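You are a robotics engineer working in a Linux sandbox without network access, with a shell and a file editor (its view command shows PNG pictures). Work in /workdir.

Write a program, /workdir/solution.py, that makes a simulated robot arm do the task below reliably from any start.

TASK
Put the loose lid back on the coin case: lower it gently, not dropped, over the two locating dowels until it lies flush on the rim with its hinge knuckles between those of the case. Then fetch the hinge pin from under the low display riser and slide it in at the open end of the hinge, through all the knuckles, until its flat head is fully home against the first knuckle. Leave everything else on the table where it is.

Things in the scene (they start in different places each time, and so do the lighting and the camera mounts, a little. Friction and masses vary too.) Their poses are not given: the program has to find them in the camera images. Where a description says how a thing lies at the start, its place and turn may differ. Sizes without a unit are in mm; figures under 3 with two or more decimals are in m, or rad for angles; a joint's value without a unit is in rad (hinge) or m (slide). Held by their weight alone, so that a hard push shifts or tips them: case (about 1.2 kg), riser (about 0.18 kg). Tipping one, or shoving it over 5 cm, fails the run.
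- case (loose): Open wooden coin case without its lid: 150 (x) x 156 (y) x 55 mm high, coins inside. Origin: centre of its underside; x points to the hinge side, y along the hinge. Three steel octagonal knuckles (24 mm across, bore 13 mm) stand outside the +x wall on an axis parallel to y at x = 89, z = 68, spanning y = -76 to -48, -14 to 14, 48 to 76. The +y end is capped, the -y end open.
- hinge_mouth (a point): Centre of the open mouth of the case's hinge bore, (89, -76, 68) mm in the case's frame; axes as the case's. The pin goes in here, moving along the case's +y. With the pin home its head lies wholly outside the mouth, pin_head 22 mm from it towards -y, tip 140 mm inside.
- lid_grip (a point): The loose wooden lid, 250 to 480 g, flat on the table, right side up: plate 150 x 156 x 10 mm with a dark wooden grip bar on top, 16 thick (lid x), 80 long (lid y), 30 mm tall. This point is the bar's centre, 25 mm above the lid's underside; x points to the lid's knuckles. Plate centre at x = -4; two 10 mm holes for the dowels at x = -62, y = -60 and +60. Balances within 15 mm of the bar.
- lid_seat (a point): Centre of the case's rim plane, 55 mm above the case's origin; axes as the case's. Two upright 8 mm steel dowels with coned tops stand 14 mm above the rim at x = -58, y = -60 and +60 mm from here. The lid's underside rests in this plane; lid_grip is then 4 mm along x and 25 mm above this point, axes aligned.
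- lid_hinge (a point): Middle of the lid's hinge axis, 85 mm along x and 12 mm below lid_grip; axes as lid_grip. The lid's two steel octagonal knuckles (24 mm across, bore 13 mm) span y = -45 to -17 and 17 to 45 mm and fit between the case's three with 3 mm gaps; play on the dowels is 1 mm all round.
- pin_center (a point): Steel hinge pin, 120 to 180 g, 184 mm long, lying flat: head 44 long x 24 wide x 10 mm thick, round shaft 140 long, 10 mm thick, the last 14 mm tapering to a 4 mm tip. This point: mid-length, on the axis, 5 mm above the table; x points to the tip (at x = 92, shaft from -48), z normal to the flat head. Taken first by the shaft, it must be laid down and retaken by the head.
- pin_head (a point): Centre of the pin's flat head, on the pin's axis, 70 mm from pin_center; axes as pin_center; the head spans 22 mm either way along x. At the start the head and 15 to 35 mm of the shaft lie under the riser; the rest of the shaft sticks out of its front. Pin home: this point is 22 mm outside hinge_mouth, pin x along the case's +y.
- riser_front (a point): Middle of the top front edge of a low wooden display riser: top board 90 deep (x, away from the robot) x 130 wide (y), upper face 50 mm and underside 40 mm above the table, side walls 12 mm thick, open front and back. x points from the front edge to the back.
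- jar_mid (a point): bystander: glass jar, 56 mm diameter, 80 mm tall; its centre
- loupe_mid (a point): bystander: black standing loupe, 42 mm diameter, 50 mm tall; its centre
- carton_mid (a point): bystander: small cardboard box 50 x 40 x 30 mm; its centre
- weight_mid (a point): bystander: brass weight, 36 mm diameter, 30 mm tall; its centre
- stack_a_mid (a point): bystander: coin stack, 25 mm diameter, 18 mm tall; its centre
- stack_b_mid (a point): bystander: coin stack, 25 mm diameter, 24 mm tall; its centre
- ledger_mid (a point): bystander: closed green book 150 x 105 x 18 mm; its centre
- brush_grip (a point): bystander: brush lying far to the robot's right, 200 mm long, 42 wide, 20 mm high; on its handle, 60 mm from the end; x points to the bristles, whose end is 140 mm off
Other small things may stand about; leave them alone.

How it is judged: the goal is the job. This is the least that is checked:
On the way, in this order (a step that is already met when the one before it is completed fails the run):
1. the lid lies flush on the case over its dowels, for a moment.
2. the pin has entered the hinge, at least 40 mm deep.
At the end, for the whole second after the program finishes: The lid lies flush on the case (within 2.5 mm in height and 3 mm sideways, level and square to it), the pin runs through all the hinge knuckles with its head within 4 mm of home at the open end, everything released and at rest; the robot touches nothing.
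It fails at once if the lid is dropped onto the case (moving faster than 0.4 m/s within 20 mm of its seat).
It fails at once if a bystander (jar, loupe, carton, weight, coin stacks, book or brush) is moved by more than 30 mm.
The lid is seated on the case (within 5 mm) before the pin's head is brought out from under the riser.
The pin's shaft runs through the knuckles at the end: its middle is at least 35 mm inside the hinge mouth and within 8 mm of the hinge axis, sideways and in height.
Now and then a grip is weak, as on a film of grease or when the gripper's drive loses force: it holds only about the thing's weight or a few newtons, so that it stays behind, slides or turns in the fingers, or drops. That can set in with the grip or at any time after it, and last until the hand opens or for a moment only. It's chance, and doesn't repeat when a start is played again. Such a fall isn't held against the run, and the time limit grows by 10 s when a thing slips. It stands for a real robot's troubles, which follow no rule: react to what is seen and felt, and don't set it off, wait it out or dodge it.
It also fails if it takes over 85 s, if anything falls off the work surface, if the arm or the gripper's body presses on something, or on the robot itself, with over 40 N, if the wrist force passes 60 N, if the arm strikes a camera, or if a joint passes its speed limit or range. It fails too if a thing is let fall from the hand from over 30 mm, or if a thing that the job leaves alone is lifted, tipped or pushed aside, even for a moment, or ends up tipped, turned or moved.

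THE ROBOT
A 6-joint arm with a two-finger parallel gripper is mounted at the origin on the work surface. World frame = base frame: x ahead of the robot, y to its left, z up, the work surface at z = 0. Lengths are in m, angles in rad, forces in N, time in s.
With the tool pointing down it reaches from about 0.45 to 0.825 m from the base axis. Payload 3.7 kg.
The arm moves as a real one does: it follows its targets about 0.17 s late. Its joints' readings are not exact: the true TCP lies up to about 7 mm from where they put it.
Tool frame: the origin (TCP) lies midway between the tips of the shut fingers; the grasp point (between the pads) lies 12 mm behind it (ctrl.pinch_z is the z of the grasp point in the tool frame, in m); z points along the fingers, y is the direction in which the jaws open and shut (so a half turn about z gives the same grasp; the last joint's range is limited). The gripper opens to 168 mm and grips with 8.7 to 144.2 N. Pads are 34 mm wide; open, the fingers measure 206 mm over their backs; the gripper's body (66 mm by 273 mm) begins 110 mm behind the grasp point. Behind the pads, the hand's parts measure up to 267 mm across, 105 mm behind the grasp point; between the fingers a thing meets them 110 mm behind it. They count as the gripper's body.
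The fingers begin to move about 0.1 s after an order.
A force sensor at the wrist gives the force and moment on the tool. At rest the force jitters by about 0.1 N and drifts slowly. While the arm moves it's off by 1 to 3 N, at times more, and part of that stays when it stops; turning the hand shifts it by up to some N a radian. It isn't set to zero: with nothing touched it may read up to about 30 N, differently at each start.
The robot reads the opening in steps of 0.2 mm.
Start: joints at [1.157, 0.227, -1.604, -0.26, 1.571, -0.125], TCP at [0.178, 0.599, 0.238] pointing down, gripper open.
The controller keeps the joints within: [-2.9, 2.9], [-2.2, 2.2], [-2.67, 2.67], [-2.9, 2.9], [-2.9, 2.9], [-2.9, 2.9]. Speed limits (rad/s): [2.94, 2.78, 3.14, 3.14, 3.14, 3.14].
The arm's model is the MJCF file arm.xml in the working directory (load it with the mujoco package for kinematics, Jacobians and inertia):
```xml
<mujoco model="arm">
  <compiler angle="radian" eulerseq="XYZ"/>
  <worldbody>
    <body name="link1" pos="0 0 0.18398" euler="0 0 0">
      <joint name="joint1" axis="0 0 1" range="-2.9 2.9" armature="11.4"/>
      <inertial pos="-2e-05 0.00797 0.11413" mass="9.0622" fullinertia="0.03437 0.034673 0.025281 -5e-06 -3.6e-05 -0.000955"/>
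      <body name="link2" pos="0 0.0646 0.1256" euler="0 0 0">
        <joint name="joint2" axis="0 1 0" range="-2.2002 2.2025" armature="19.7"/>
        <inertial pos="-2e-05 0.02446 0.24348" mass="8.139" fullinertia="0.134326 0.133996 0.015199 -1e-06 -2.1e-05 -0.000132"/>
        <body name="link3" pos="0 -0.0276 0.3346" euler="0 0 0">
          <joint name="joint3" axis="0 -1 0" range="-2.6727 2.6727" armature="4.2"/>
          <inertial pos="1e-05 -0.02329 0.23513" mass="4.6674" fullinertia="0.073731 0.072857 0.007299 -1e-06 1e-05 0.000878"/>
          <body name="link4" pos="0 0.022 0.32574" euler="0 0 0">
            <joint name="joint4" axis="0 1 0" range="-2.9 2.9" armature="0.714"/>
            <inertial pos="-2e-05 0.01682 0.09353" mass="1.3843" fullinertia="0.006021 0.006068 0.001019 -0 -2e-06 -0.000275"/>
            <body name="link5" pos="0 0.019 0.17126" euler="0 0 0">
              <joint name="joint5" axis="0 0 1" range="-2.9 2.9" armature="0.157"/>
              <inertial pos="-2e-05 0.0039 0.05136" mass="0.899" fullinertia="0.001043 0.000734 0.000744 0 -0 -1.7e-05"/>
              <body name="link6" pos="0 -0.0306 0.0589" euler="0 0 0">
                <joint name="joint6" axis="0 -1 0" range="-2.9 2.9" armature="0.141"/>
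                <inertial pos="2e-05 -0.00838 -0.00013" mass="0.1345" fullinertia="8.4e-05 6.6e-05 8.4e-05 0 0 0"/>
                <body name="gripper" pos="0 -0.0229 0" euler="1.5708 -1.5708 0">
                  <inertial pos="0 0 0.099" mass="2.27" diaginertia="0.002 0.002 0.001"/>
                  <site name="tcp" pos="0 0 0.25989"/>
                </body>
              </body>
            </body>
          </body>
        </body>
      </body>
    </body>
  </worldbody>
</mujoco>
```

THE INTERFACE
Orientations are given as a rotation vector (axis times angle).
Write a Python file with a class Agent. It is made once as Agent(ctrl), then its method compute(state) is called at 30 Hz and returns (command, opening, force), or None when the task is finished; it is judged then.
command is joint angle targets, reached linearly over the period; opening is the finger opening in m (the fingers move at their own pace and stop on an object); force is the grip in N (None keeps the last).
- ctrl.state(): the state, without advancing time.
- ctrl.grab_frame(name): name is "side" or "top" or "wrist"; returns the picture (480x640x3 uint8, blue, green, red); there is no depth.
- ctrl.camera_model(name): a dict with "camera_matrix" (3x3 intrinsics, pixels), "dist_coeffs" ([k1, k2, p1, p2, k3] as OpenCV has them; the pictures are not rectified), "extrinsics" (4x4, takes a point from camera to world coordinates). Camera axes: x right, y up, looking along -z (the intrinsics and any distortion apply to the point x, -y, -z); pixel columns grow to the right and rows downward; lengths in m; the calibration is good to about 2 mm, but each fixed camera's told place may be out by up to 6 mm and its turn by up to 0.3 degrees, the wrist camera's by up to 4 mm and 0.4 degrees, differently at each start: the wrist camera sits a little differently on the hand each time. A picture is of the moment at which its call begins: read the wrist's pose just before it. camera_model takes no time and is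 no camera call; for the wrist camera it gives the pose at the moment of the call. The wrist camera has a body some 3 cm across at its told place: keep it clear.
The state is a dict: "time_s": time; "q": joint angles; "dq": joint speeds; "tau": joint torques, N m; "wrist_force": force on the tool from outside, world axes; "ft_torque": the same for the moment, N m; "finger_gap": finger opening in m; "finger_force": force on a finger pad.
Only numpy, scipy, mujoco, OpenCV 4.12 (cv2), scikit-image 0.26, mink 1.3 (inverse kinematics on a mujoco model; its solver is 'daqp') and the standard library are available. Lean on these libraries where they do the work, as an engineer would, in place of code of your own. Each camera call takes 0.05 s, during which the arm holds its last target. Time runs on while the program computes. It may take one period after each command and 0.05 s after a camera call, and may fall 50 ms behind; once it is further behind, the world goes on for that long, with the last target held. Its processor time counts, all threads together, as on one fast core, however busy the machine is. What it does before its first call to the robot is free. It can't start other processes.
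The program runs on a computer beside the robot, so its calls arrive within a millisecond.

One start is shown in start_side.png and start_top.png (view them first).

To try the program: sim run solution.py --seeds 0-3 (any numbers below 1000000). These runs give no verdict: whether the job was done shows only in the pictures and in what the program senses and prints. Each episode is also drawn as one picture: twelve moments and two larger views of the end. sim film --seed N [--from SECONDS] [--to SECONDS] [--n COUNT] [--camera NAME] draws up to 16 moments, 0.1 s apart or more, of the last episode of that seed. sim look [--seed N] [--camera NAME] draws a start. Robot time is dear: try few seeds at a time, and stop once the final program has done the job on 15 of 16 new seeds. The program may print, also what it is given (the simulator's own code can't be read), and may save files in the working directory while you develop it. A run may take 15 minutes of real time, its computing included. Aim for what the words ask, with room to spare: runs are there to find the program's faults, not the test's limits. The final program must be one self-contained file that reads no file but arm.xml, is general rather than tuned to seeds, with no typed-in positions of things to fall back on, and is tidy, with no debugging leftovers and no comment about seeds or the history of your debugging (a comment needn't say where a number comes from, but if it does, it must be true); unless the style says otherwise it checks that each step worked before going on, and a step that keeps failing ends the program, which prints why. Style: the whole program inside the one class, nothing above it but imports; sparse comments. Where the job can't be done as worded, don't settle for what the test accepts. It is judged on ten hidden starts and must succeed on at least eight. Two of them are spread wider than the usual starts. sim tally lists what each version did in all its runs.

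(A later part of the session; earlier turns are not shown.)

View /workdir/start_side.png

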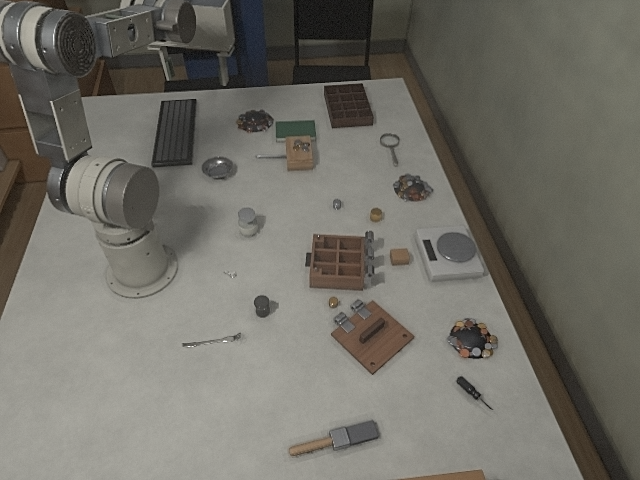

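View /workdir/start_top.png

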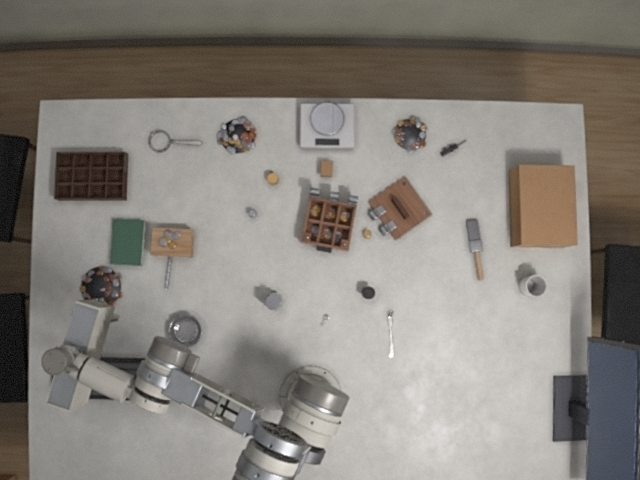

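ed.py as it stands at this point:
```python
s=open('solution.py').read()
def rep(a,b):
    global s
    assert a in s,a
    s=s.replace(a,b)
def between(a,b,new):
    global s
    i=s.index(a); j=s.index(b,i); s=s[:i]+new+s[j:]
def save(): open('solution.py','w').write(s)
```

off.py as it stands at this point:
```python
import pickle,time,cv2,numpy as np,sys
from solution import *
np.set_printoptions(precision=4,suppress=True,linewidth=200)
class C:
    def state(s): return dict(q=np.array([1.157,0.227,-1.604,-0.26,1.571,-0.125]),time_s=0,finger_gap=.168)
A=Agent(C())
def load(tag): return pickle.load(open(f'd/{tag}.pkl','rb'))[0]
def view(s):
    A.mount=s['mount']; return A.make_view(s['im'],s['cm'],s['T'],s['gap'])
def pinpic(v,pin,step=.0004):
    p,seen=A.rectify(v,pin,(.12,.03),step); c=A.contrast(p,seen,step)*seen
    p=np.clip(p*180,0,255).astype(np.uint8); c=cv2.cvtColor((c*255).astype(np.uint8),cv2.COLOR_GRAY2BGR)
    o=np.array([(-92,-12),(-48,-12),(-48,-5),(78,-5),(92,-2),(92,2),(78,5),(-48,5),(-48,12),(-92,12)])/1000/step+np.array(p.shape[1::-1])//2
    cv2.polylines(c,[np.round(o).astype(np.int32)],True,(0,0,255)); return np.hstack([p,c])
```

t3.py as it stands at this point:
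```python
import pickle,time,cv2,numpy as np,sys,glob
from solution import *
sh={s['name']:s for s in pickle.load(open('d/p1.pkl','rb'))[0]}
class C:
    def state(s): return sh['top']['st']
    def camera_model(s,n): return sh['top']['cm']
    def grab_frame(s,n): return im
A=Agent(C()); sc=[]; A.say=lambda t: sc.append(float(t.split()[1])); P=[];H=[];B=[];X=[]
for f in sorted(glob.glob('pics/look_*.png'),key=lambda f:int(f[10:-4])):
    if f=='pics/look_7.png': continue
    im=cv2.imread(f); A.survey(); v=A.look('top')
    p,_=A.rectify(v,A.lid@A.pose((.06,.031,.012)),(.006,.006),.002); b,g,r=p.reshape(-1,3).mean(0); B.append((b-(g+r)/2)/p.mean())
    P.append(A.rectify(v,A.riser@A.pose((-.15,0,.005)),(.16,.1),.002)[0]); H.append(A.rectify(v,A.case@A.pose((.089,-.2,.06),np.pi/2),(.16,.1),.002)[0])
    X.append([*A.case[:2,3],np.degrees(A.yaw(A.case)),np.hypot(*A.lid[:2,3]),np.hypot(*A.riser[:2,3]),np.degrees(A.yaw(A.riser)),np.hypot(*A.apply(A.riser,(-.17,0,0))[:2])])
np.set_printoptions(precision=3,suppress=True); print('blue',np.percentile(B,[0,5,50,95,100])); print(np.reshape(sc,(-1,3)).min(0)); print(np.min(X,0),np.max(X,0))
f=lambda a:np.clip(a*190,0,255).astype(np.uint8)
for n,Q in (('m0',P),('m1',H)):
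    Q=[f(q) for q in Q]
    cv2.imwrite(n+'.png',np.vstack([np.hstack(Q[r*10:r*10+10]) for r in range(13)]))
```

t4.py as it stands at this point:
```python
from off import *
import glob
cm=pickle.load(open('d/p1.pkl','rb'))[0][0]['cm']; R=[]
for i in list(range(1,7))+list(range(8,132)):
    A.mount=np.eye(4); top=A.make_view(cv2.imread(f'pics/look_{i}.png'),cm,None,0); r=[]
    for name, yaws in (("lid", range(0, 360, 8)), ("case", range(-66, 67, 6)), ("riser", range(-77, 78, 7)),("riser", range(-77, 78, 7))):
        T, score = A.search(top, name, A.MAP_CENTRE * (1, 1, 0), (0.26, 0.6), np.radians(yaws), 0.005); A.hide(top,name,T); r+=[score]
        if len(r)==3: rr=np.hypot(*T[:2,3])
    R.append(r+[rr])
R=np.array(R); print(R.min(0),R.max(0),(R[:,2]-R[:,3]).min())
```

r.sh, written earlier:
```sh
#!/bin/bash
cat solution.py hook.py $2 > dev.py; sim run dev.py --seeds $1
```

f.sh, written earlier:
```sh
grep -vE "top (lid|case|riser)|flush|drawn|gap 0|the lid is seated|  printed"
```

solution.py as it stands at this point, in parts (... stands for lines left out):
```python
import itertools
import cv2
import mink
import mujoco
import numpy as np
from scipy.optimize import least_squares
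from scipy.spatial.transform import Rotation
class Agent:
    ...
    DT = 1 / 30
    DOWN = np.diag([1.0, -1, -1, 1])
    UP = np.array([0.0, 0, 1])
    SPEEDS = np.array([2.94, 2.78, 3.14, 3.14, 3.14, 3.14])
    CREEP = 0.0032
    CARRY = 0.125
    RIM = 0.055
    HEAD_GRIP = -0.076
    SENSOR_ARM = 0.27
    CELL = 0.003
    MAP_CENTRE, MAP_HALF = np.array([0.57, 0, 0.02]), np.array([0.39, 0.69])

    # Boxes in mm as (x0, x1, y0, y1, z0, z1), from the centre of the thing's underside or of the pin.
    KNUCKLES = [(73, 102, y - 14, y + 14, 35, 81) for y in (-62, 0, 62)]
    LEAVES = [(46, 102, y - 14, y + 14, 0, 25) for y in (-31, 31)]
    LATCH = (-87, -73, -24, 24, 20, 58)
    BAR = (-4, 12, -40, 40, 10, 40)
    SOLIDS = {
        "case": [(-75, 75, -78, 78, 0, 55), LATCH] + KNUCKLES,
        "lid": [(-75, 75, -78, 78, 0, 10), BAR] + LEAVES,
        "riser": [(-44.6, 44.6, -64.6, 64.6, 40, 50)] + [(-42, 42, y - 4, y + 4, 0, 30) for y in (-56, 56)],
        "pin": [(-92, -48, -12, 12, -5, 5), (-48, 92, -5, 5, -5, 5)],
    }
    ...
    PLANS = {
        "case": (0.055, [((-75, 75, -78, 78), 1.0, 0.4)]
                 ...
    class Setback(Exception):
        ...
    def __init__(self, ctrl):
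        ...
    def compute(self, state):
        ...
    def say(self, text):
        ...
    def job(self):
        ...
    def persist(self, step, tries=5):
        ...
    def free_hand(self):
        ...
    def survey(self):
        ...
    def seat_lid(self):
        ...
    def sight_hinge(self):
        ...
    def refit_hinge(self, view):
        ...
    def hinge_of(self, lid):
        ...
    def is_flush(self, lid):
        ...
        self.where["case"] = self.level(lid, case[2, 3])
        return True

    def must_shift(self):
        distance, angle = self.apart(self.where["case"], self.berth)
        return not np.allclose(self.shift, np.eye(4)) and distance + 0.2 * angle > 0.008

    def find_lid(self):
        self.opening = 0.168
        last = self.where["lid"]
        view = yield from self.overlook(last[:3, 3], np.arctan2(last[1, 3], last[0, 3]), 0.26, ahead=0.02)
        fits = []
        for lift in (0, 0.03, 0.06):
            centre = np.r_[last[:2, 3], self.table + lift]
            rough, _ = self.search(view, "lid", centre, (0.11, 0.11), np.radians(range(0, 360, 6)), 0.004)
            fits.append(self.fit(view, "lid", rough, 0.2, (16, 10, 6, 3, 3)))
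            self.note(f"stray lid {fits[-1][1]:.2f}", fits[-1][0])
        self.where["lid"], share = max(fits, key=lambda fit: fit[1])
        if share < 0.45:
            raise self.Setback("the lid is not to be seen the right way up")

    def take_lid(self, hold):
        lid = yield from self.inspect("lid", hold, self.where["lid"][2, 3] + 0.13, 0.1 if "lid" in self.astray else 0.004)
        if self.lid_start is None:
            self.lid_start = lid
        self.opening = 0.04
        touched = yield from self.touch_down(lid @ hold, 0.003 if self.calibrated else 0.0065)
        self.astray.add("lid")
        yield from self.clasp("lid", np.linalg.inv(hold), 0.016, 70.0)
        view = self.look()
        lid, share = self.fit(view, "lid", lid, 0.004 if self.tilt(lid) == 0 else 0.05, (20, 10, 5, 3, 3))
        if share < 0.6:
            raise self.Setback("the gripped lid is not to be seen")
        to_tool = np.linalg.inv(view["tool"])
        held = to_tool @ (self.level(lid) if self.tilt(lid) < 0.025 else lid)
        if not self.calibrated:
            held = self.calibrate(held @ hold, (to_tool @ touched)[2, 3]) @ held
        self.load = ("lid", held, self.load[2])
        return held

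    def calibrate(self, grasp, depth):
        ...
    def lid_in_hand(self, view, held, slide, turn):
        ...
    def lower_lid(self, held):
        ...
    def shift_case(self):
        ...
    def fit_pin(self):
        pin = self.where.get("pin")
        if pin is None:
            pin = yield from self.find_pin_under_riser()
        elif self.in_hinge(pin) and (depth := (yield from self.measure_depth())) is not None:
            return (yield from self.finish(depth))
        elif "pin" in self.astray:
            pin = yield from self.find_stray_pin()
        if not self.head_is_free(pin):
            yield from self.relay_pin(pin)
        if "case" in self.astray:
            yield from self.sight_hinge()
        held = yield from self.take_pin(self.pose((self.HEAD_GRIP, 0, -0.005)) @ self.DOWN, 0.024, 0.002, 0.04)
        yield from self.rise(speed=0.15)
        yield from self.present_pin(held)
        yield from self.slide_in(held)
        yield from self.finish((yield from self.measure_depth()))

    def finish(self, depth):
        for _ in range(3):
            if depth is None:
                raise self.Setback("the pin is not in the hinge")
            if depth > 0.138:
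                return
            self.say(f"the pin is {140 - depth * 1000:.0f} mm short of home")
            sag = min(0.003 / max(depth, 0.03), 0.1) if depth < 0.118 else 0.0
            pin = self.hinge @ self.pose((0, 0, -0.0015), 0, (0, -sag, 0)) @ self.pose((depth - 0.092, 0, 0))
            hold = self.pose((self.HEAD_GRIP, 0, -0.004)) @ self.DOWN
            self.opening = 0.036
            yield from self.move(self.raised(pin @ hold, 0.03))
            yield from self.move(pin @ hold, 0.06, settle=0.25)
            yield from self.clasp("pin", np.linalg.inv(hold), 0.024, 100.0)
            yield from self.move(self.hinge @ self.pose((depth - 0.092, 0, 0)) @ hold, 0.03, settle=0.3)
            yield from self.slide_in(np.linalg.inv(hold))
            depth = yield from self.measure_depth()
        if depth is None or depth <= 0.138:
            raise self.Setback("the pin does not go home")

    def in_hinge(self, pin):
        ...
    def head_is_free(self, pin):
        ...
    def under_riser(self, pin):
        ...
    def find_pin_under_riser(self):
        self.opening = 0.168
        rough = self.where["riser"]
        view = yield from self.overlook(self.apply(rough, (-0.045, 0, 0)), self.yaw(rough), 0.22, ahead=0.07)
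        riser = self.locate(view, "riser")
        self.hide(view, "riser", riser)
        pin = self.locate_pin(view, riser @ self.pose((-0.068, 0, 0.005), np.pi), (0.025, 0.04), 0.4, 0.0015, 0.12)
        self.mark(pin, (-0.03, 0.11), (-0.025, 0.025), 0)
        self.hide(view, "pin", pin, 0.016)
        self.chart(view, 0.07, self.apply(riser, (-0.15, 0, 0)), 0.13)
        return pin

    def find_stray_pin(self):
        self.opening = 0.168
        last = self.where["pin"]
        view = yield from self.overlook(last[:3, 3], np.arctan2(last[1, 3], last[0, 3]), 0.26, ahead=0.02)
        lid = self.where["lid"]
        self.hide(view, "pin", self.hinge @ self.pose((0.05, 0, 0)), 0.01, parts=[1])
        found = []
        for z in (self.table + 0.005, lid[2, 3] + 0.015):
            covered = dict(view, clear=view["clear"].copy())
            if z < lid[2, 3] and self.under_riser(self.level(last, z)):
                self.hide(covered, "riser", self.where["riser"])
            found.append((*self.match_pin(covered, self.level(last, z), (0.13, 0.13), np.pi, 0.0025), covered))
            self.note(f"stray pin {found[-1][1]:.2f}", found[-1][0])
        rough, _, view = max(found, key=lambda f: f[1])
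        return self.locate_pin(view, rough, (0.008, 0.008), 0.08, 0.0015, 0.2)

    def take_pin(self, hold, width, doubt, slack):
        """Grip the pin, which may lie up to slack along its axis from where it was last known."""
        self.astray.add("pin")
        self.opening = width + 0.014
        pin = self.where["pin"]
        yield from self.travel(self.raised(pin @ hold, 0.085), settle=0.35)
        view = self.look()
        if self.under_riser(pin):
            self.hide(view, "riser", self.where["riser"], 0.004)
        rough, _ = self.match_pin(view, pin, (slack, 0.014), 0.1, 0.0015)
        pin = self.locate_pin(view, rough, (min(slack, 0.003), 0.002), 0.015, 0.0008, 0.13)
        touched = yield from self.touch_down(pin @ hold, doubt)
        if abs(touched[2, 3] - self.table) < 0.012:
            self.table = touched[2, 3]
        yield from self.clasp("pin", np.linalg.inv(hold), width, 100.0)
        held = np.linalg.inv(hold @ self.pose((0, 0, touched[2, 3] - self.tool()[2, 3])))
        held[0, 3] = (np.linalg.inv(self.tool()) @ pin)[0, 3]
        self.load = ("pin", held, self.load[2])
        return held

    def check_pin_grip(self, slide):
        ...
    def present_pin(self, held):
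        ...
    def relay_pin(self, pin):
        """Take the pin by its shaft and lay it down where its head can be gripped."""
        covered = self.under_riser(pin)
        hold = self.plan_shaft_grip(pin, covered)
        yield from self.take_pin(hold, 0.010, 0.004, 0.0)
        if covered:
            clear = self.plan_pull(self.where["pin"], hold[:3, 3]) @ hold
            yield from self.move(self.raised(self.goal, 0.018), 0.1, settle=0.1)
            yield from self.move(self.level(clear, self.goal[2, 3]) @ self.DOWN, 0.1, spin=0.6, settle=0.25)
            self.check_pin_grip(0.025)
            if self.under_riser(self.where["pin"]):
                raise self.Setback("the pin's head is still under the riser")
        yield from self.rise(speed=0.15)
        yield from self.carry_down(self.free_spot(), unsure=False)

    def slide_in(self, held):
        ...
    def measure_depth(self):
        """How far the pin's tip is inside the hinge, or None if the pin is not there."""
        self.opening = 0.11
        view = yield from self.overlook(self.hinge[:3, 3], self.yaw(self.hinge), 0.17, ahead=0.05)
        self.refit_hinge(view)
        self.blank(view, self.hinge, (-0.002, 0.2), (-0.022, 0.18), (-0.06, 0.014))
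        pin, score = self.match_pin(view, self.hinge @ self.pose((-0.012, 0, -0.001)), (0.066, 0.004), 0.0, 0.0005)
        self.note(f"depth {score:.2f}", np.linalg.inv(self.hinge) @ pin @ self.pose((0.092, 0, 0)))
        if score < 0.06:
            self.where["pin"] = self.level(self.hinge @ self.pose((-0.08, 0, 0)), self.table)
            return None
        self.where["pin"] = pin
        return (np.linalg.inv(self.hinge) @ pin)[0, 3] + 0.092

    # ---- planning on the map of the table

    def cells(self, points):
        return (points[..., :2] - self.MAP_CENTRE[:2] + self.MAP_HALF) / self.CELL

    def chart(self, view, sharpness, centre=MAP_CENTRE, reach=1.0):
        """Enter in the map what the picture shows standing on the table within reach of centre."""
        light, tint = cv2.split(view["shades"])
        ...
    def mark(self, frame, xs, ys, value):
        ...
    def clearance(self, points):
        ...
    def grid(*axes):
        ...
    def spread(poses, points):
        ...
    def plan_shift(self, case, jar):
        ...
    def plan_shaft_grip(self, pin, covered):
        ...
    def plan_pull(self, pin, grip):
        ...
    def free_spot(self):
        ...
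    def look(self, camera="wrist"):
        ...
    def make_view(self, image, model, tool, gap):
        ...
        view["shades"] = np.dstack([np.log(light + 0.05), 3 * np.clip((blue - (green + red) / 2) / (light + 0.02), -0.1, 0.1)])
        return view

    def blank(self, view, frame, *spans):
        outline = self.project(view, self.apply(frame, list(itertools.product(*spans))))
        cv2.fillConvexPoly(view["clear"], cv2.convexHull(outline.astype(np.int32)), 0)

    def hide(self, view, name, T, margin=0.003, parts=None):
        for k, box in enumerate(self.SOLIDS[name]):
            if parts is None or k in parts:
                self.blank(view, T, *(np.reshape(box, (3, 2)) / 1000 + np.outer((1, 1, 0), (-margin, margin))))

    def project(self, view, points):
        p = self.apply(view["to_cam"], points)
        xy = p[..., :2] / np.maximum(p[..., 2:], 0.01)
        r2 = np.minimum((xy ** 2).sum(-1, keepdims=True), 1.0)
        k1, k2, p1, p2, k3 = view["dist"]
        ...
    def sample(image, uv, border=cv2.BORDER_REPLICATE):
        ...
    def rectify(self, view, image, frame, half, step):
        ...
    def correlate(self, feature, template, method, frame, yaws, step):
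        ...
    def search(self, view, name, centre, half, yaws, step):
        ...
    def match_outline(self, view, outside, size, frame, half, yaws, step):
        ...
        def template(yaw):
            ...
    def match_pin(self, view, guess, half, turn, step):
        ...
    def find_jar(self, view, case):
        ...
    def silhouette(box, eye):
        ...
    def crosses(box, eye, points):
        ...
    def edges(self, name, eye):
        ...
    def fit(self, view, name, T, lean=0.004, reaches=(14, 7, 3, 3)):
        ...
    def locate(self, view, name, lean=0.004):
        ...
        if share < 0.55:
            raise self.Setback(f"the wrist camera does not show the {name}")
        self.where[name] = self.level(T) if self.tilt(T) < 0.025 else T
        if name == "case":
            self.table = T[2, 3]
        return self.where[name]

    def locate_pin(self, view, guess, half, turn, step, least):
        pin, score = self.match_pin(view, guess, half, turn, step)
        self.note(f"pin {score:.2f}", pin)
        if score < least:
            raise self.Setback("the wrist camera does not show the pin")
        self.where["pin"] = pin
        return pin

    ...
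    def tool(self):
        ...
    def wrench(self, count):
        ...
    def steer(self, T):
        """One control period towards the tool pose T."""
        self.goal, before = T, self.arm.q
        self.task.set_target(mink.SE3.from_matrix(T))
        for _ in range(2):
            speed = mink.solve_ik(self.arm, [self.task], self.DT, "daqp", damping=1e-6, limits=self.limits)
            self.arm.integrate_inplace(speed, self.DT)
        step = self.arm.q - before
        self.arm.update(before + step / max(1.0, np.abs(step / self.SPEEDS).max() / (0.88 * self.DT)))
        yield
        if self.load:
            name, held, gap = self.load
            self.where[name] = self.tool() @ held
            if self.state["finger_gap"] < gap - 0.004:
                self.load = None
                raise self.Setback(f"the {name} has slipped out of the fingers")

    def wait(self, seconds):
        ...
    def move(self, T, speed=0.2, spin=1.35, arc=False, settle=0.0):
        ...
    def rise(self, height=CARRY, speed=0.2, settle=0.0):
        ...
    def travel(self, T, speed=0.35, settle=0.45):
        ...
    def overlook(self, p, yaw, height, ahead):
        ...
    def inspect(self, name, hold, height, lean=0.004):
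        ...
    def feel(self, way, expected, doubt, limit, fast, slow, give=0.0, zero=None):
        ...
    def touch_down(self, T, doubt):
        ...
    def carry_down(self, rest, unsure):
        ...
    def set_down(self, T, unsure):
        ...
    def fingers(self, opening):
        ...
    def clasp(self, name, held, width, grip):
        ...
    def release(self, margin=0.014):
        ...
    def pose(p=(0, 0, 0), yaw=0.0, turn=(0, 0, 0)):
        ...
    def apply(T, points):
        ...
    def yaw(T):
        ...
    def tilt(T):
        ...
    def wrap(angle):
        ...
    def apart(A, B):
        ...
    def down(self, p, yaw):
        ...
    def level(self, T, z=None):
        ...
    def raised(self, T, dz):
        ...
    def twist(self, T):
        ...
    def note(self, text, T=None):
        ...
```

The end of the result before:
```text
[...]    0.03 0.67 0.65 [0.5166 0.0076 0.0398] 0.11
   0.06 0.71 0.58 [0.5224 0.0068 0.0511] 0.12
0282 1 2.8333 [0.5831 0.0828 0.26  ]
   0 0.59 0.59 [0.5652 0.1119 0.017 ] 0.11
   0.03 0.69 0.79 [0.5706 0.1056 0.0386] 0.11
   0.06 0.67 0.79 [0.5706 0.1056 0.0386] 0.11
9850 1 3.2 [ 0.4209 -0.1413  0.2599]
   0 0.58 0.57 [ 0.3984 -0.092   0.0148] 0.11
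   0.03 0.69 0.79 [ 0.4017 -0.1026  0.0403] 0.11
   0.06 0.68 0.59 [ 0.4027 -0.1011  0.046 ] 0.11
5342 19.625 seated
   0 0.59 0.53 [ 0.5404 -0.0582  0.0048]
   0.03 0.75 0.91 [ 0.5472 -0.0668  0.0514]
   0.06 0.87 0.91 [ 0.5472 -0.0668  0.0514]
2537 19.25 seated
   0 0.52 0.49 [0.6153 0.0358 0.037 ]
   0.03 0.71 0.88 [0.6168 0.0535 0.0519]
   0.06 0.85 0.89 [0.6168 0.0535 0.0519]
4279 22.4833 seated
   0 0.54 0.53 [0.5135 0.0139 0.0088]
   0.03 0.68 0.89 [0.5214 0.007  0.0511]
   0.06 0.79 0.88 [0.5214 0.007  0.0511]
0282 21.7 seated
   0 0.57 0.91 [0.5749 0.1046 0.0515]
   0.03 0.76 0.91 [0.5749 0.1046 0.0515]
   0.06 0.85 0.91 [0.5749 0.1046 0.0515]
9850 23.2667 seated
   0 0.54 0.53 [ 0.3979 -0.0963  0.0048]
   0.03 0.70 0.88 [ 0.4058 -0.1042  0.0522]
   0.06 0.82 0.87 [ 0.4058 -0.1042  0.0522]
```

```bash
cd /workdir && cat > e2.py <<'EOF'
from ed import *
between('''    def find_lid(self):''','''    def take_lid(self, hold):''','''    def find_lid(self):
        """Look for a lid that has fallen, on or beside the case: where it was last felt, then where it came from."""
        self.opening = 0.168
        for last in (self.where["lid"], self.lid_start):
            view = yield from self.overlook(last[:3, 3], np.arctan2(last[1, 3], last[0, 3]), 0.26, ahead=0.02)
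            beside = dict(view, clear=view["clear"].copy())
            self.hide(beside, "case", self.where["case"])
            fits = []
            for picture, lift in ((beside, 0), (beside, 0.025), (view, 0.03), (view, 0.06)):
                centre = np.r_[last[:2, 3], self.table + lift]
                rough, _ = self.search(picture, "lid", centre, (0.22, 0.22), np.radians(range(0, 360, 6)), 0.005)
                lid, share = self.fit(view, "lid", rough, 0.2, (16, 10, 6, 3, 3))
                leaves = self.apply(lid, self.grid((0.054, 0.066), (-0.031, 0.031), [0.012]))
                steel = self.sample(view["wood"], self.project(view, leaves[None])).max() < 0.1
                self.note(f"stray lid {share:.2f} {steel}", lid)
                fits.append((lid, share * steel))
            lid, share = max(fits, key=lambda fit: fit[1])
            if share > 0.5:
                self.where["lid"] = lid
                return
        raise self.Setback("the lid is not to be seen the right way up")

''')
between('''    def find_stray_pin(self):''','''        touched = yield from self.touch_down(pin @ hold, doubt)''','''    def find_stray_pin(self):
        """Look for a pin that has fallen, on the table or on the lid."""
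        self.opening = 0.168
        last, lid = self.where["pin"], self.where["lid"]
        view = yield from self.overlook(last[:3, 3], np.arctan2(last[1, 3], last[0, 3]), 0.26, ahead=0.02)
        self.blank(view, self.hinge, (0, 0.152), (-0.014, 0.014), (-0.012, 0.012))
        low = dict(view, clear=view["clear"].copy())
        self.hide(low, "riser", self.where["riser"])
        self.hide(low, "lid", lid)
        found = []
        for picture, centre, half in ((low, self.level(last, self.table + 0.005), 0.15), (view, self.raised(lid, 0.015), 0.07)):
            rough, _ = self.match_pin(picture, centre, (half, half), np.pi, 0.002)
            found.append(self.match_pin(picture, rough, (0.012, 0.008), 0.06, 0.001))
            self.note(f"stray pin {found[-1][1]:.2f}", found[-1][0])
        pin, score = max(found, key=lambda match: match[1])
        if score < 0.1:
            raise self.Setback("the pin is not to be seen")
        self.where["pin"] = pin
        return pin

    def take_pin(self, hold, width, doubt, slack):
        """Grip the pin, which may lie up to slack along its axis from where it was last known."""
        self.astray.add("pin")
        self.opening = width + 0.022
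        pin = self.where["pin"]
        yield from self.travel(self.raised(pin @ hold, 0.085), settle=0.35)
        view = self.look()
        if self.under_riser(pin):
            self.hide(view, "riser", self.where["riser"], 0.004)
        pin = self.locate_pin(view, pin, (slack, 0.014), 0.1, 0.0008)
''')
rep('''(0.025, 0.04), 0.4, 0.0015, 0.12)''','''(0.025, 0.04), 0.4, 0.0012)''')
rep('''def locate_pin(self, view, guess, half, turn, step, least):''','''def locate_pin(self, view, guess, half, turn, step):''')
rep('''        if score < least:
''','''        if score < 0.08:
''')
rep('''    def hide(self, view, name, T, margin=0.003, parts=None):
        for k, box in enumerate(self.SOLIDS[name]):
            if parts is None or k in parts:
                self.blank(view, T, *(np.reshape(box, (3, 2)) / 1000 + np.outer((1, 1, 0), (-margin, margin))))
''','''    def hide(self, view, name, T, margin=0.003):
        for box in self.SOLIDS[name]:
            self.blank(view, T, *(np.reshape(box, (3, 2)) / 1000 + np.outer((1, 1, 0), (-margin, margin))))
''')
rep('''        yield from self.rise(speed=0.15)
        yield from self.present_pin(held)''','''        yield from self.rise(speed=0.15, settle=0.1)
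        self.check_pin_grip(0.0)
        yield from self.present_pin(held)''')
rep('''            sag = min(0.003 / max(depth, 0.03), 0.1) if depth < 0.118 else 0.0
            pin = self.hinge @ self.pose((0, 0, -0.0015), 0, (0, -sag, 0)) @ self.pose((depth - 0.092, 0, 0))
            hold = self.pose((self.HEAD_GRIP, 0, -0.004)) @ self.DOWN
            self.opening = 0.036
            yield from self.move(self.raised(pin @ hold, 0.03))
''','''            pin = self.where["pin"] if depth > 0.118 else (yield from self.measure_sag(depth))
            hold = self.pose((self.HEAD_GRIP, 0, -0.008)) @ self.DOWN
            self.opening = 0.042
            yield from self.move(self.raised(pin @ hold, 0.04))
''')
rep('''    # ---- planning on the map of the table
''','''    def measure_sag(self, depth):
        """A pin that is only partly in hangs down by its head, which shows from one side."""
        view = yield from self.overlook(self.apply(self.hinge, (-0.04, -0.11, 0)), self.yaw(self.hinge), 0.17, 0.05)
        self.blank(view, self.hinge, (-0.002, 0.2), (-0.022, 0.18), (-0.06, 0.014))
        poses = [self.hinge @ self.pose((0, 0, -0.0015), 0, (0, -sag, 0)) @ self.pose((depth - 0.092, 0, 0))
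                 for sag in np.arange(0, 0.4, 0.015)]
        pin, score = max((self.match_pin(view, T, (0.012, 0), 0.0, 0.0008) for T in poses), key=lambda match: match[1])
        self.note(f"sag {score:.2f}", np.linalg.inv(self.hinge) @ pin)
        return pin

    # ---- planning on the map of the table
''')
rep('''            self.where[name] = self.tool() @ held
            if self.state["finger_gap"] < gap - 0.004:''','''            if self.state["finger_force"] > 2:
                self.where[name] = self.tool() @ held
            if self.state["finger_gap"] < gap - 0.004:''')
save()
EOF
python e2.py
cat > t3.py <<'EOF'
import glob
from off import *
A.note=lambda t,T=None: print('   ',t,'' if T is None else np.round(T[:3,3]*1e3,1),np.round(np.degrees(A.yaw(T)),1) if T is not None else '')
def drive(g):
    try:
        next(g)
    except StopIteration as e: return e.value
    except A.Setback as e: print('    SETBACK',e)
for tag in ('0282','1471','2537','4279','5342','9815','9850'):
  print(tag)
  for s in load(tag):
    if s['T'] is None or s['known'].get('hinge') is None: continue
    A.where=dict(s['known']); A.hinge=A.where.pop('hinge'); A.load=s['load']; v=view(s); z=s['T'][2,3]; A.look=lambda: v; A.table=0
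    def ov(*a,**k):
        return v
        yield
    A.overlook=ov; t=time.process_time()
    if s['load'] and s['load'][0]=='pin':
        print(' grip',s['t'],end='')
        try: A.check_pin_grip(0.025 if s['gap']<.02 else 0)
        except A.Setback as e: print('  SETBACK')
    elif abs(z-.22)<.005: print(' riser',s['t']); drive(A.find_pin_under_riser())
    elif abs(z-.26)<.005: print(' stray',s['t']); drive(A.find_stray_pin()); print('   cpu %.2f'%(time.process_time()-t))
    elif abs(z-.17)<.005 and s['t']>40: print(' depth',s['t']); drive(A.measure_depth())
EOF
python t3.py
```

```text
0282
 riser 27.4667
    riser 1.00 [538.8 369.5  -4.9] 20.3
    pin 0.19 [482.1 340.8   0.1] -169.1
 grip 33.7167    pin grip 0.13 0.13 [1. 0. 0.] -0.0
 grip 36.6    pin grip 0.28 0.28 [ 0.  0. -0.] -0.0
 grip 50.35    pin grip 0.14 0.16 [0. 1. 0.] 0.5
 grip 51.3667    pin grip 0.16 0.16 [ 0.  1. -0.] 0.5
 depth 60.6167
    lid 0.86 [576.2 103.   52.2] 9.3
    depth 0.09 [140.5   0.5  -1. ] 0.0
1471
 riser 29.35
    riser 1.00 [ 661.2 -240.5   -5.3] 21.8
    pin 0.19 [ 597.2 -270.    -0.3] -146.0
 grip 35.5    pin grip 0.19 0.19 [-1. -0.  0.] -0.0
 grip 38.45    pin grip 0.28 0.28 [-1.  0. -0.] 0.0
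 grip 52.6667    pin grip 0.18 0.21 [-0.  0.  0.] 0.0
 grip 53.6833    pin grip 0.18 0.19 [-0.  0.  0.] -0.0
 depth 62.6333
    lid 0.80 [580.9 107.1  52.3] -6.0
    depth 0.10 [141.   0.  -1.] 0.0
2537
 riser 22.35
    riser 1.00 [ 562.8 -340.1   -4. ] -33.7
    pin 0.20 [ 499.6 -308.     1. ] 150.3
 grip 28.8083    pin grip 0.20 0.20 [ 4. -0. -0.] 0.0
 stray 33.1583
    stray pin 0.38 [498.5 -29.4   5. ] 116.7
    stray pin 0.02 [622.7 108.7  66.9] -97.7
   cpu 1.89
 grip 41.6083    pin grip 0.16 0.17 [0. 0. 0.] 0.0
 depth 54.0583
    lid 0.89 [617.8  54.9  53.6] 3.8
    depth 0.12 [138.5   1.   -1. ] -0.0
4279
 riser 25.6833
    riser 1.00 [ 556.4 -301.9   -4.1] -33.1
    pin 0.15 [ 500.1 -263.8    0.9] 146.9
 grip 32.3333    pin grip 0.24 0.24 [-5. -1. -0.] -0.0
 grip 34.75    pin grip 0.29 0.29 [ 1. -1. -0.] -0.0
 grip 47.3167    pin grip 0.17 0.21 [ 0. -1.  0.] -0.5
 depth 56.7667
    lid 0.82 [522.    8.   51.6] 2.6
    depth 0.20 [66.  1. -1.] -0.0
 depth 60.3833
    lid 0.84 [522.4   7.9  51.4] 2.6
    depth 0.18 [66.  2. -1.] -0.0
 depth 64.0
    lid 0.82 [521.6   8.2  52.2] 2.5
    depth 0.22 [65.5 -0.5 -1. ] -0.0
 depth 67.6167
    lid 0.83 [522.8   7.9  51.7] 2.6
    depth 0.18 [66.   2.5 -1. ] -0.0
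5342
 riser 23.4583
    riser 1.00 [609.  233.4  -3.6] -38.5
    pin 0.23 [551.4 283.8   1.4] 149.6
 grip 29.9417    pin grip 0.16 0.16 [1. 0. 0.] -0.0
 grip 33.525    pin grip 0.23 0.23 [-1.  0. -0.] -0.0
 stray 47.2583
    stray pin 0.39 [ 721.2 -271.3    5. ] 55.2
    stray pin 0.08 [ 545.3 -140.9   66.4] -20.0
   cpu 1.94
 stray 53.8417
    stray pin 0.38 [ 723.1 -272.8    5. ] 54.2
    stray pin 0.07 [ 546.8 -140.    66.4] -21.1
   cpu 1.93
 grip 61.325    pin grip 0.17 0.18 [0. 1. 0.] 0.5
 depth 73.5083
    lid 0.86 [548.  -65.4  52.6] -11.9
    depth 0.11 [140.5   0.5  -1. ] 0.0
9815
 riser 24.0083
    riser 1.00 [ 636.3 -262.6   -4.8] -4.5
    pin 0.19 [ 579.  -247.2    0.2] 174.1
 grip 30.4167    pin grip 0.20 0.20 [ 4. -1.  0.] 0.0
 stray 34.1333
    stray pin 0.36 [ 481.6 -248.3    5. ] 172.2
    stray pin 0.07 [654.2 -18.   66.2] -94.3
   cpu 1.86
 grip 42.5583    pin grip 0.14 0.14 [ 0. -2.  0.] -1.1
 grip 54.725    pin grip 0.16 0.16 [ 0. -0.  0.] 0.5
 grip 55.7417    pin grip 0.11 0.11 [ 0.  0. -0.] 0.5
 depth 64.425
    lid 0.84 [609.  -55.1  51.3] -5.3
    depth 0.08 [141.5  -0.   -1. ] -0.0
9850
 riser 26.4333
    riser 1.00 [600.8 223.5  -5.3] 17.0
    pin 0.17 [538.5 206.9  -0.3] -153.5
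 grip 32.5583    pin grip 0.12 0.12 [-18.  -0.  -0.] 0.0
 stray 36.275
    stray pin 0.24 [464.8 220.6   5. ] -173.9
    stray pin 0.08 [472.2 -76.9  67.9] -93.8
   cpu 1.84
 grip 43.55    pin grip 0.13 0.13 [ 0. -2.  0.] -1.1
 grip 46.9    pin grip 0.12 0.12 [ 0. -2.  0.] -1.1
 grip 58.8    pin grip 0.18 0.19 [-0.  0.  0.] -0.0
 grip 59.8167    pin grip 0.18 0.19 [0. 0. 0.] -0.0
 depth 68.3333
    lid 0.87 [ 406.2 -103.1   52.5] -5.9
    depth 0.09 [139.5   1.   -1. ] 0.0
```

```bash
cd /workdir && cat > e3.py <<'EOF'
from ed import *
rep("np.pi, 0.002)","np.pi, 0.0025)")
rep('''        if score < 0.1:
            raise self.Setback("the pin is not to be seen")''','''        if score < 0.12:
            raise self.Setback("the pin is not to be seen")''')
save()
EOF
python e3.py; cat > t4.py <<'EOF'
from off import *
A.note=lambda t,T=None: print('   ',t,'' if T is None else np.round(T[:3,3]*1e3,1))
o=[]
for tag in ('0282','1471','2537','4279','5342','9815','9850'):
  for s in load(tag):
    if s['T'] is None or s['known'].get('hinge') is None or s['load']: continue
    z=s['T'][2,3]
    if abs(z-.115)<.005 or (abs(z-.17)<.005 and s['t']>40):
      A.hinge=s['known']['hinge']; v=view(s)
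      A.blank(v, A.hinge, (-0.002, 0.2), (-0.022, 0.18), (-0.06, 0.014))
      pin, score = A.match_pin(v, A.hinge @ A.pose((-0.012, 0, -0.001)), (0.066, 0.004), 0.0, 0.0005)
      print(tag,s['t'],'%.3f'%z,'%.3f'%score,(np.linalg.inv(A.hinge)@pin)[:3,3]*1e3+(92,0,0))
      if z>.16:
        p,seen=A.rectify(v,v['image'],A.hinge@A.pose((-.03,0,.004)),(.06,.035),.0003); p=np.clip(p*170,0,255).astype(np.uint8); p[~seen]//=2; o.append(p)
while len(o)%4:o.append(0*o[0])
cv2.imwrite('m.png',np.vstack([np.hstack(o[i:i+4]) for i in range(0,len(o),4)]))
EOF
python t4.py
```

View /workdir/m.png

```text
0282 60.6167 0.168 0.092 [141.5   0.5  -1. ]
1471 62.6333 0.168 0.101 [142.5  -0.5  -1. ]
2537 20.3667 0.118 -0.125 [14.   0.5 -1. ]
2537 54.0583 0.168 0.117 [139.5   0.5  -1. ]
4279 23.6 0.118 -0.131 [146.   -3.5  -1. ]
4279 56.7667 0.168 0.202 [66.  1. -1.]
4279 60.3833 0.168 0.182 [66.   1.5 -1. ]
4279 64.0 0.168 0.219 [65.5  0.5 -1. ]
4279 67.6167 0.168 0.185 [65.5  1.  -1. ]
5342 20.7417 0.118 -0.140 [146.    0.5  -1. ]
5342 73.5083 0.168 0.114 [140.5   1.   -1. ]
9815 22.325 0.115 -0.028 [14.  -3.5 -1. ]
9815 64.425 0.169 0.077 [141.5   0.5  -1. ]
9850 24.3833 0.118 -0.068 [146.   -0.5  -1. ]
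9850 68.3333 0.168 0.087 [140.    1.5  -1. ]
```

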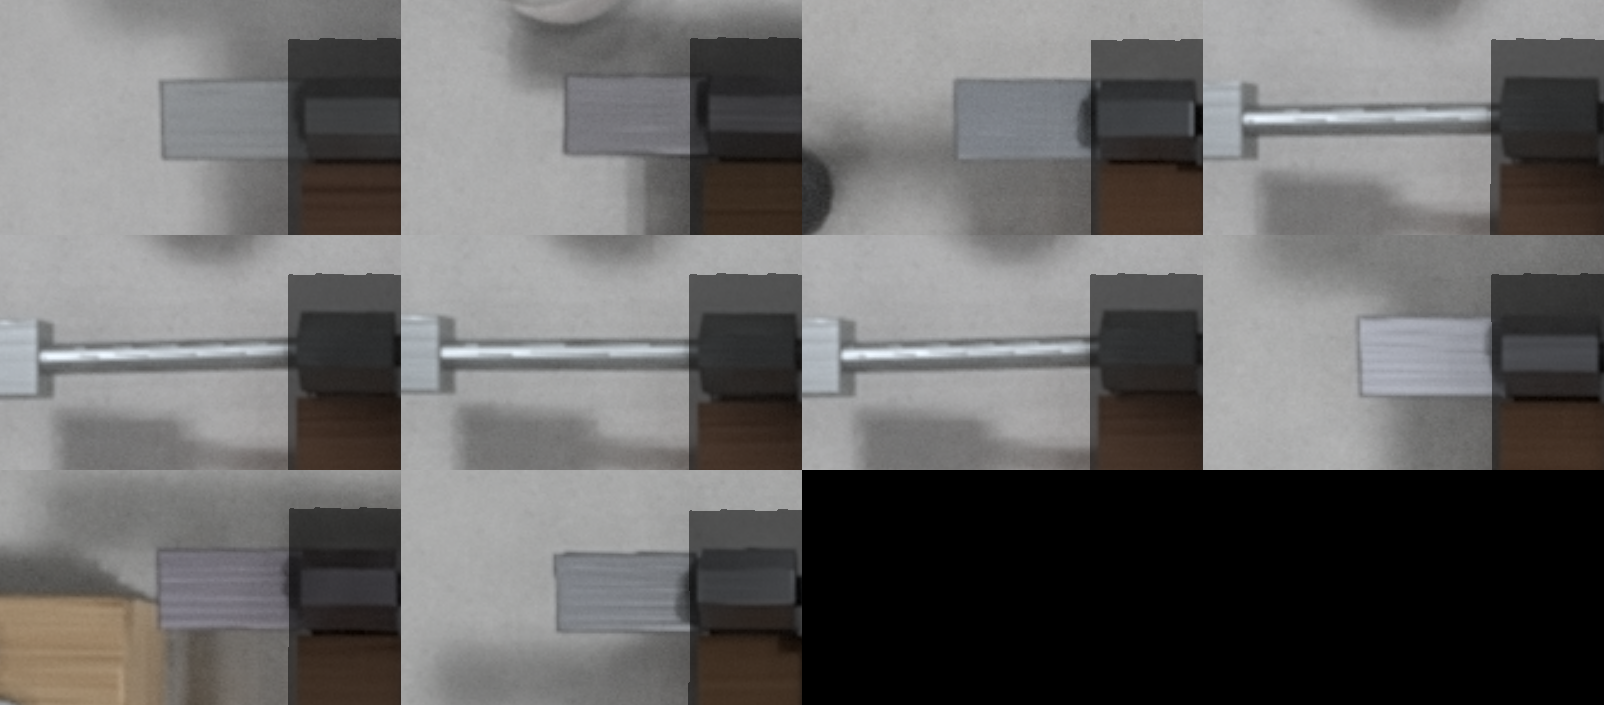

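```bash
cd /workdir && cat > e4.py <<'EOF'
from ed import *
rep("        if score < 0.06:\n            self.where","        if score < 0.035:\n            self.where")
rep("depth > 0.138:","depth > self.HOME:")
rep("depth <= 0.138:","depth <= self.HOME:")
rep("    HEAD_GRIP = -0.076\n","    HEAD_GRIP = -0.076\n    HOME = 0.1375\n")
rep('''        poses = [self.hinge @ self.pose((0, 0, -0.0015), 0, (0, -sag, 0))''','''        aside = (np.linalg.inv(self.hinge) @ self.where["pin"])[1, 3]
        poses = [self.hinge @ self.pose((0, aside, -0.0015), 0, (0, -sag, 0))''')
rep('''np.linalg.inv(hold), 0.024, 100.0)''','''np.linalg.inv(hold), 0.024, 30.0)''')
save()
EOF
python e4.py; ./r.sh 32,38 x_slip.py | ./f.sh
```

```text
seed 32: ran (78.75 s, 2.18 s of it while the program computed)
  peaks (forces smoothed over 0.04 s; joint_speed as a share of its limit): {'wrist_N': 22.35, 'joint_speed': 0.77}
    TAG 6812
      3.3 s     case 0.86  [ 452.1 -109.6   -4.4] [ 0.07  0.13 -5.14]
      3.3 s     jar score 0.07  [ 111.5 -217.5   80. ] [0. 0. 0.]
      5.1 s     case 1.00  [ 452.8 -110.3   -3.4] [ 0.15  0.31 -5.08]
      6.9 s     lid 0.91  [454.5 303.4  -3.6] [ -0.37   0.29 -43.82]
     11.2 s     touch late -0.0003003811318759153
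     11.7 s     mount  [0.  0.4 0.5] [ 0.    0.   -0.22]
     12.9 s     held 0.89  [-0.  -0.2 -0.2] [-0.54 -0.22  0.03]
     13.9 s     MEDDLE  [505.4 147.3 125.7] [-179.96    0.03   58.87]
     14.6 s  trying again: the lid has slipped out of the fingers
     16.9 s     stray lid 0.89 True  [516.7  50.2  -4.4] [  0.16   0.28 -15.67]
     16.9 s     stray lid 0.89 True  [516.7  50.2  -4.4] [  0.16   0.26 -15.67]
     16.9 s     stray lid 0.89 True  [516.7  50.2  -4.4] [  0.16   0.28 -15.67]
     16.9 s     stray lid 0.89 True  [516.7  50.2  -4.4] [  0.17   0.27 -15.67]
     19.3 s     case 0.99  [ 453.4 -110.8   -3.9] [ 0.07  0.19 -5.86]
     20.5 s     lid 0.93  [517.9  51.6  -3.6] [ -0.57   1.05 -15.66]
     23.6 s     touch late -0.0005201942058262396
     25.3 s     held 0.90  [ 0.  -0.1 -0.1] [-0.5  -0.64  0.03]
     26.8 s     held 0.75  [-0.1  0.6 -0.4] [-0.06 -0.92 -0.05]
     26.8 s     hover 1.00  [ 0.2 -0.1  0.5] [ 0.    0.01 -0.15]
     30.5 s     seat late -0.0014591089239372398
     32.3 s     lid 0.97  [ 454.6 -110.6   52.1] [-0.11  0.07 -5.92]
     33.4 s     lid 0.83  [ 456.1 -109.3   53. ] [ 0.2   0.3  -6.01]
     35.3 s     riser 1.00  [ 534.5 -428.9   -5.2] [  0.06  -0.   -30.12]
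     35.3 s     pin 0.17  [ 480.4 -405.8   -0.2] [  0.     0.   147.19]
     36.5 s     pin 0.18  [ 480.4 -405.8   -0.2] [  0.     0.   147.19]
     39.3 s     touch late -0.001620078937518192
     39.8 s     pull [-0.0911  0.      0.    ] cost 0.000
     41.6 s     pin grip 0.02 0.02  [ 1. -1.  0.] [-0.  0. -0.]
     41.6 s  trying again: the pin has slipped in the fingers
     45.7 s     stray pin 0.22  [ 401.1 -357.     1.4] [  0.     0.   146.04]
     45.7 s     stray pin 0.06  [431.6 -32.7  67.1] [   0.      0.   -128.86]
     47.9 s     pin 0.30  [ 398.5 -361.     1.4] [  0.     0.   149.31]
     51.1 s     touch late -0.00021428714083421285
     52.6 s     spot [ 0.42  -0.325  1.466] room 0.065
     53.6 s     pin grip 0.07 0.07  [-2.  0.  0.] [-0.  0.  0.]
     57.2 s     laid late -2.0101235186975597e-05
     60.8 s     pin 0.31  [ 420.2 -325.     1.6] [ 0.    0.   83.98]
     63.6 s     touch late -0.0001234794055675198
     65.1 s     pin grip 0.20 0.21  [-0.  0.  0.] [ 0.    0.   -0.46]
     65.9 s     pin grip 0.16 0.16  [0. 0. 0.] [ 0.    0.   -0.46]
     67.6 s     lifting -0.005
     75.4 s     home late 0.0005171320840661464
     75.4 s     tip [140.5077   0.0557  -0.1759]
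     77.4 s     lid 0.86  [ 455.4 -109.3   53. ] [ 0.32  0.25 -5.96]
     77.4 s     depth 0.05  [139.   -0.5  -1. ] [ 0.  0. -0.]
     77.4 s  the pin is home
seed 38: stopped at 105.01 s: out of time (105.01 s, 1.82 s of it while the program computed)
  peaks (forces smoothed over 0.04 s; joint_speed as a share of its limit): {'wrist_N': 18.79, 'joint_speed': 0.78}
    TAG 4279
      3.0 s     case 1.00  [517.5   7.7  -4.8] [0.06 0.18 2.2 ]
      3.0 s     jar score 0.11  [ 153.5 -105.    80. ] [ 0.  0. -0.]
      4.8 s     case 1.00  [522.6   7.   -3.9] [-0.    0.15  2.2 ]
      7.9 s     lid 0.91  [601.5 246.4  -3.6] [  -0.     -0.28 -161.88]
     12.2 s     touch late 2.8197554714698425e-05
     12.8 s     mount  [ 0.  -1.4  0.3] [ 0.    0.   -0.16]
     14.0 s     held 0.91  [-0.2 -0.1 -0.4] [-0.12 -1.07  0.06]
     17.1 s     held 0.70  [ 0.2 -0.1  0.3] [0.15 0.64 0.  ]
     17.1 s     hover 1.00  [ 0.1  0.2 -0.1] [ 0.01  0.   -0.05]
     20.7 s     seat late -0.001632331971948918
     22.5 s     lid 0.88  [521.4   7.   51.1] [-0.43  0.07  2.27]
     23.6 s     lid 0.83  [522.5   8.5  51.4] [0.19 0.2  2.28]
     25.7 s     riser 1.00  [ 556.4 -301.9   -4.1] [  0.12   0.   -33.08]
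     25.7 s     pin 0.15  [ 500.1 -263.8    0.9] [  0.     0.   146.92]
     26.9 s     pin 0.14  [ 498.8 -265.8    0.9] [  0.     0.   144.47]
     30.0 s     touch late -0.0008630159969931425
     30.5 s     pull [-0.0759 -0.07    0.4712] cost 0.138
     32.4 s     pin grip 0.12 0.12  [-5. -1.  0.] [0.   0.   1.15]
     33.2 s     spot [ 0.42  -0.295  1.218] room 0.063
     34.8 s     pin grip 0.13 0.14  [ 4. -1.  0.] [0.   0.   1.15]
     36.2 s     laid late -0.024642701247606813
     39.7 s     pin 0.33  [ 420.4 -296.4    1.7] [ 0.   0.  70.6]
     42.5 s     touch late -0.00021181512743345676
     44.0 s     pin grip 0.19 0.20  [0. 0. 0.] [0. 0. 0.]
     45.3 s     pin grip 0.20 0.21  [ 0.  0. -0.] [-0.  0. -0.]
     47.0 s     lifting -0.002
     51.0 s     MEDDLE  [ 618.8 -173.9   60.2] [179.99  -0.    92.28]
     52.8 s  trying again: the pin has slipped out of the fingers
     54.6 s     lid 0.85  [521.9   7.6  51.9] [ 0.21 -0.17  1.99]
     54.6 s     depth 0.20  [70.5  0.5 -1. ] [0. 0. 0.]
     54.6 s  the pin is 70 mm short of home
     55.7 s     sag 0.14  [-32.8   0.5  -8.5] [  0.   -12.03  -0.  ]
     59.6 s     home late -0.0693114936298636
     60.5 s     home late -0.06975074131119187
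     61.1 s     home late -0.07288823261500997
     61.5 s     tip [62.8458  1.0041 -0.2258]
     63.5 s     lid 0.77  [521.    6.4  51.8] [ 0.14 -0.2   0.24]
     63.5 s     depth 0.17  [73. -2. -1.] [ 0.  0. -0.]
     63.5 s  the pin is 67 mm short of home
     64.6 s     sag 0.19  [-28.1  -2.   -7. ] [  0.   -11.17  -0.  ]
     68.4 s     home late -0.06641866736567432
     69.1 s     home late -0.06653841019708882
     69.9 s     home late -0.0694308527672785
     70.2 s     tip [66.5851  0.8059 -0.1596]
     72.2 s     lid 0.81  [520.4   0.5  51.7] [ 0.08 -0.1  -1.02]
     72.2 s     depth 0.19  [79.5 -0.5 -1. ] [ 0.  0. -0.]
     72.2 s  the pin is 60 mm short of home
     73.3 s     sag 0.15  [-19.5  -0.5  -4.4] [ 0.   -8.59 -0.  ]
     76.9 s     home late -0.05970186868277386
     77.8 s     home late -0.06039599203267984
     78.5 s     home late -0.0626137038723608
     78.9 s     tip [73.5302  1.0047  0.0961]
     80.9 s     lid 0.84  [519.8  -3.4  51.6] [ 0.06 -0.07 -3.4 ]
     80.9 s     depth 0.20  [83.5 -1.5 -1. ] [ 0.  0. -0.]
     80.9 s  trying again: the pin does not go home
     81.6 s     lid 0.83  [519.8  -3.3  51.7] [ 0.08 -0.01 -3.34]
     81.6 s     depth 0.20  [83.  -1.5 -1. ] [ 0.  0. -0.]
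     81.6 s  the pin is 57 mm short of home
     82.7 s     sag 0.20  [-11.3  -1.5  -2.7] [ 0.   -6.02 -0.  ]
     86.2 s     home late -0.05585106259284688
     86.8 s     home late -0.057711423660405305
     87.8 s     home late -0.05136830288268144
     88.2 s     tip [84.6817  0.1059  0.372 ]
     90.2 s     lid 0.78  [519.4  -3.5  51.5] [ 0.04  0.01 -3.89]
     90.2 s     depth 0.20  [86.  -0.5 -1. ] [ 0.  0. -0.]
     90.2 s  the pin is 54 mm short of home
     91.2 s     sag 0.20  [-9.1 -0.5 -2.5] [ 0.   -6.02 -0.  ]
     94.7 s     home late -0.05287013677311094
     95.3 s     home late -0.054665607012165426
     96.3 s     home late -0.05148832828027965
     96.6 s     tip [84.7122  0.4019  0.4344]
     98.6 s     lid 0.82  [519.   -3.7  51.2] [ 0.05  0.04 -4.39]
     98.6 s     depth 0.19  [86.5 -0.5 -1. ] [0. 0. 0.]
     98.6 s  the pin is 54 mm short of home
     99.7 s     sag 0.19  [-8.7 -0.5 -2.4] [-0.   -6.02 -0.  ]
    103.2 s     home late -0.05232700093265655
    103.8 s     home late -0.05415231391065937
    104.4 s     home late -0.05761405548197597
    104.7 s     tip [78.4235  0.1631  0.0509]
2 run
```

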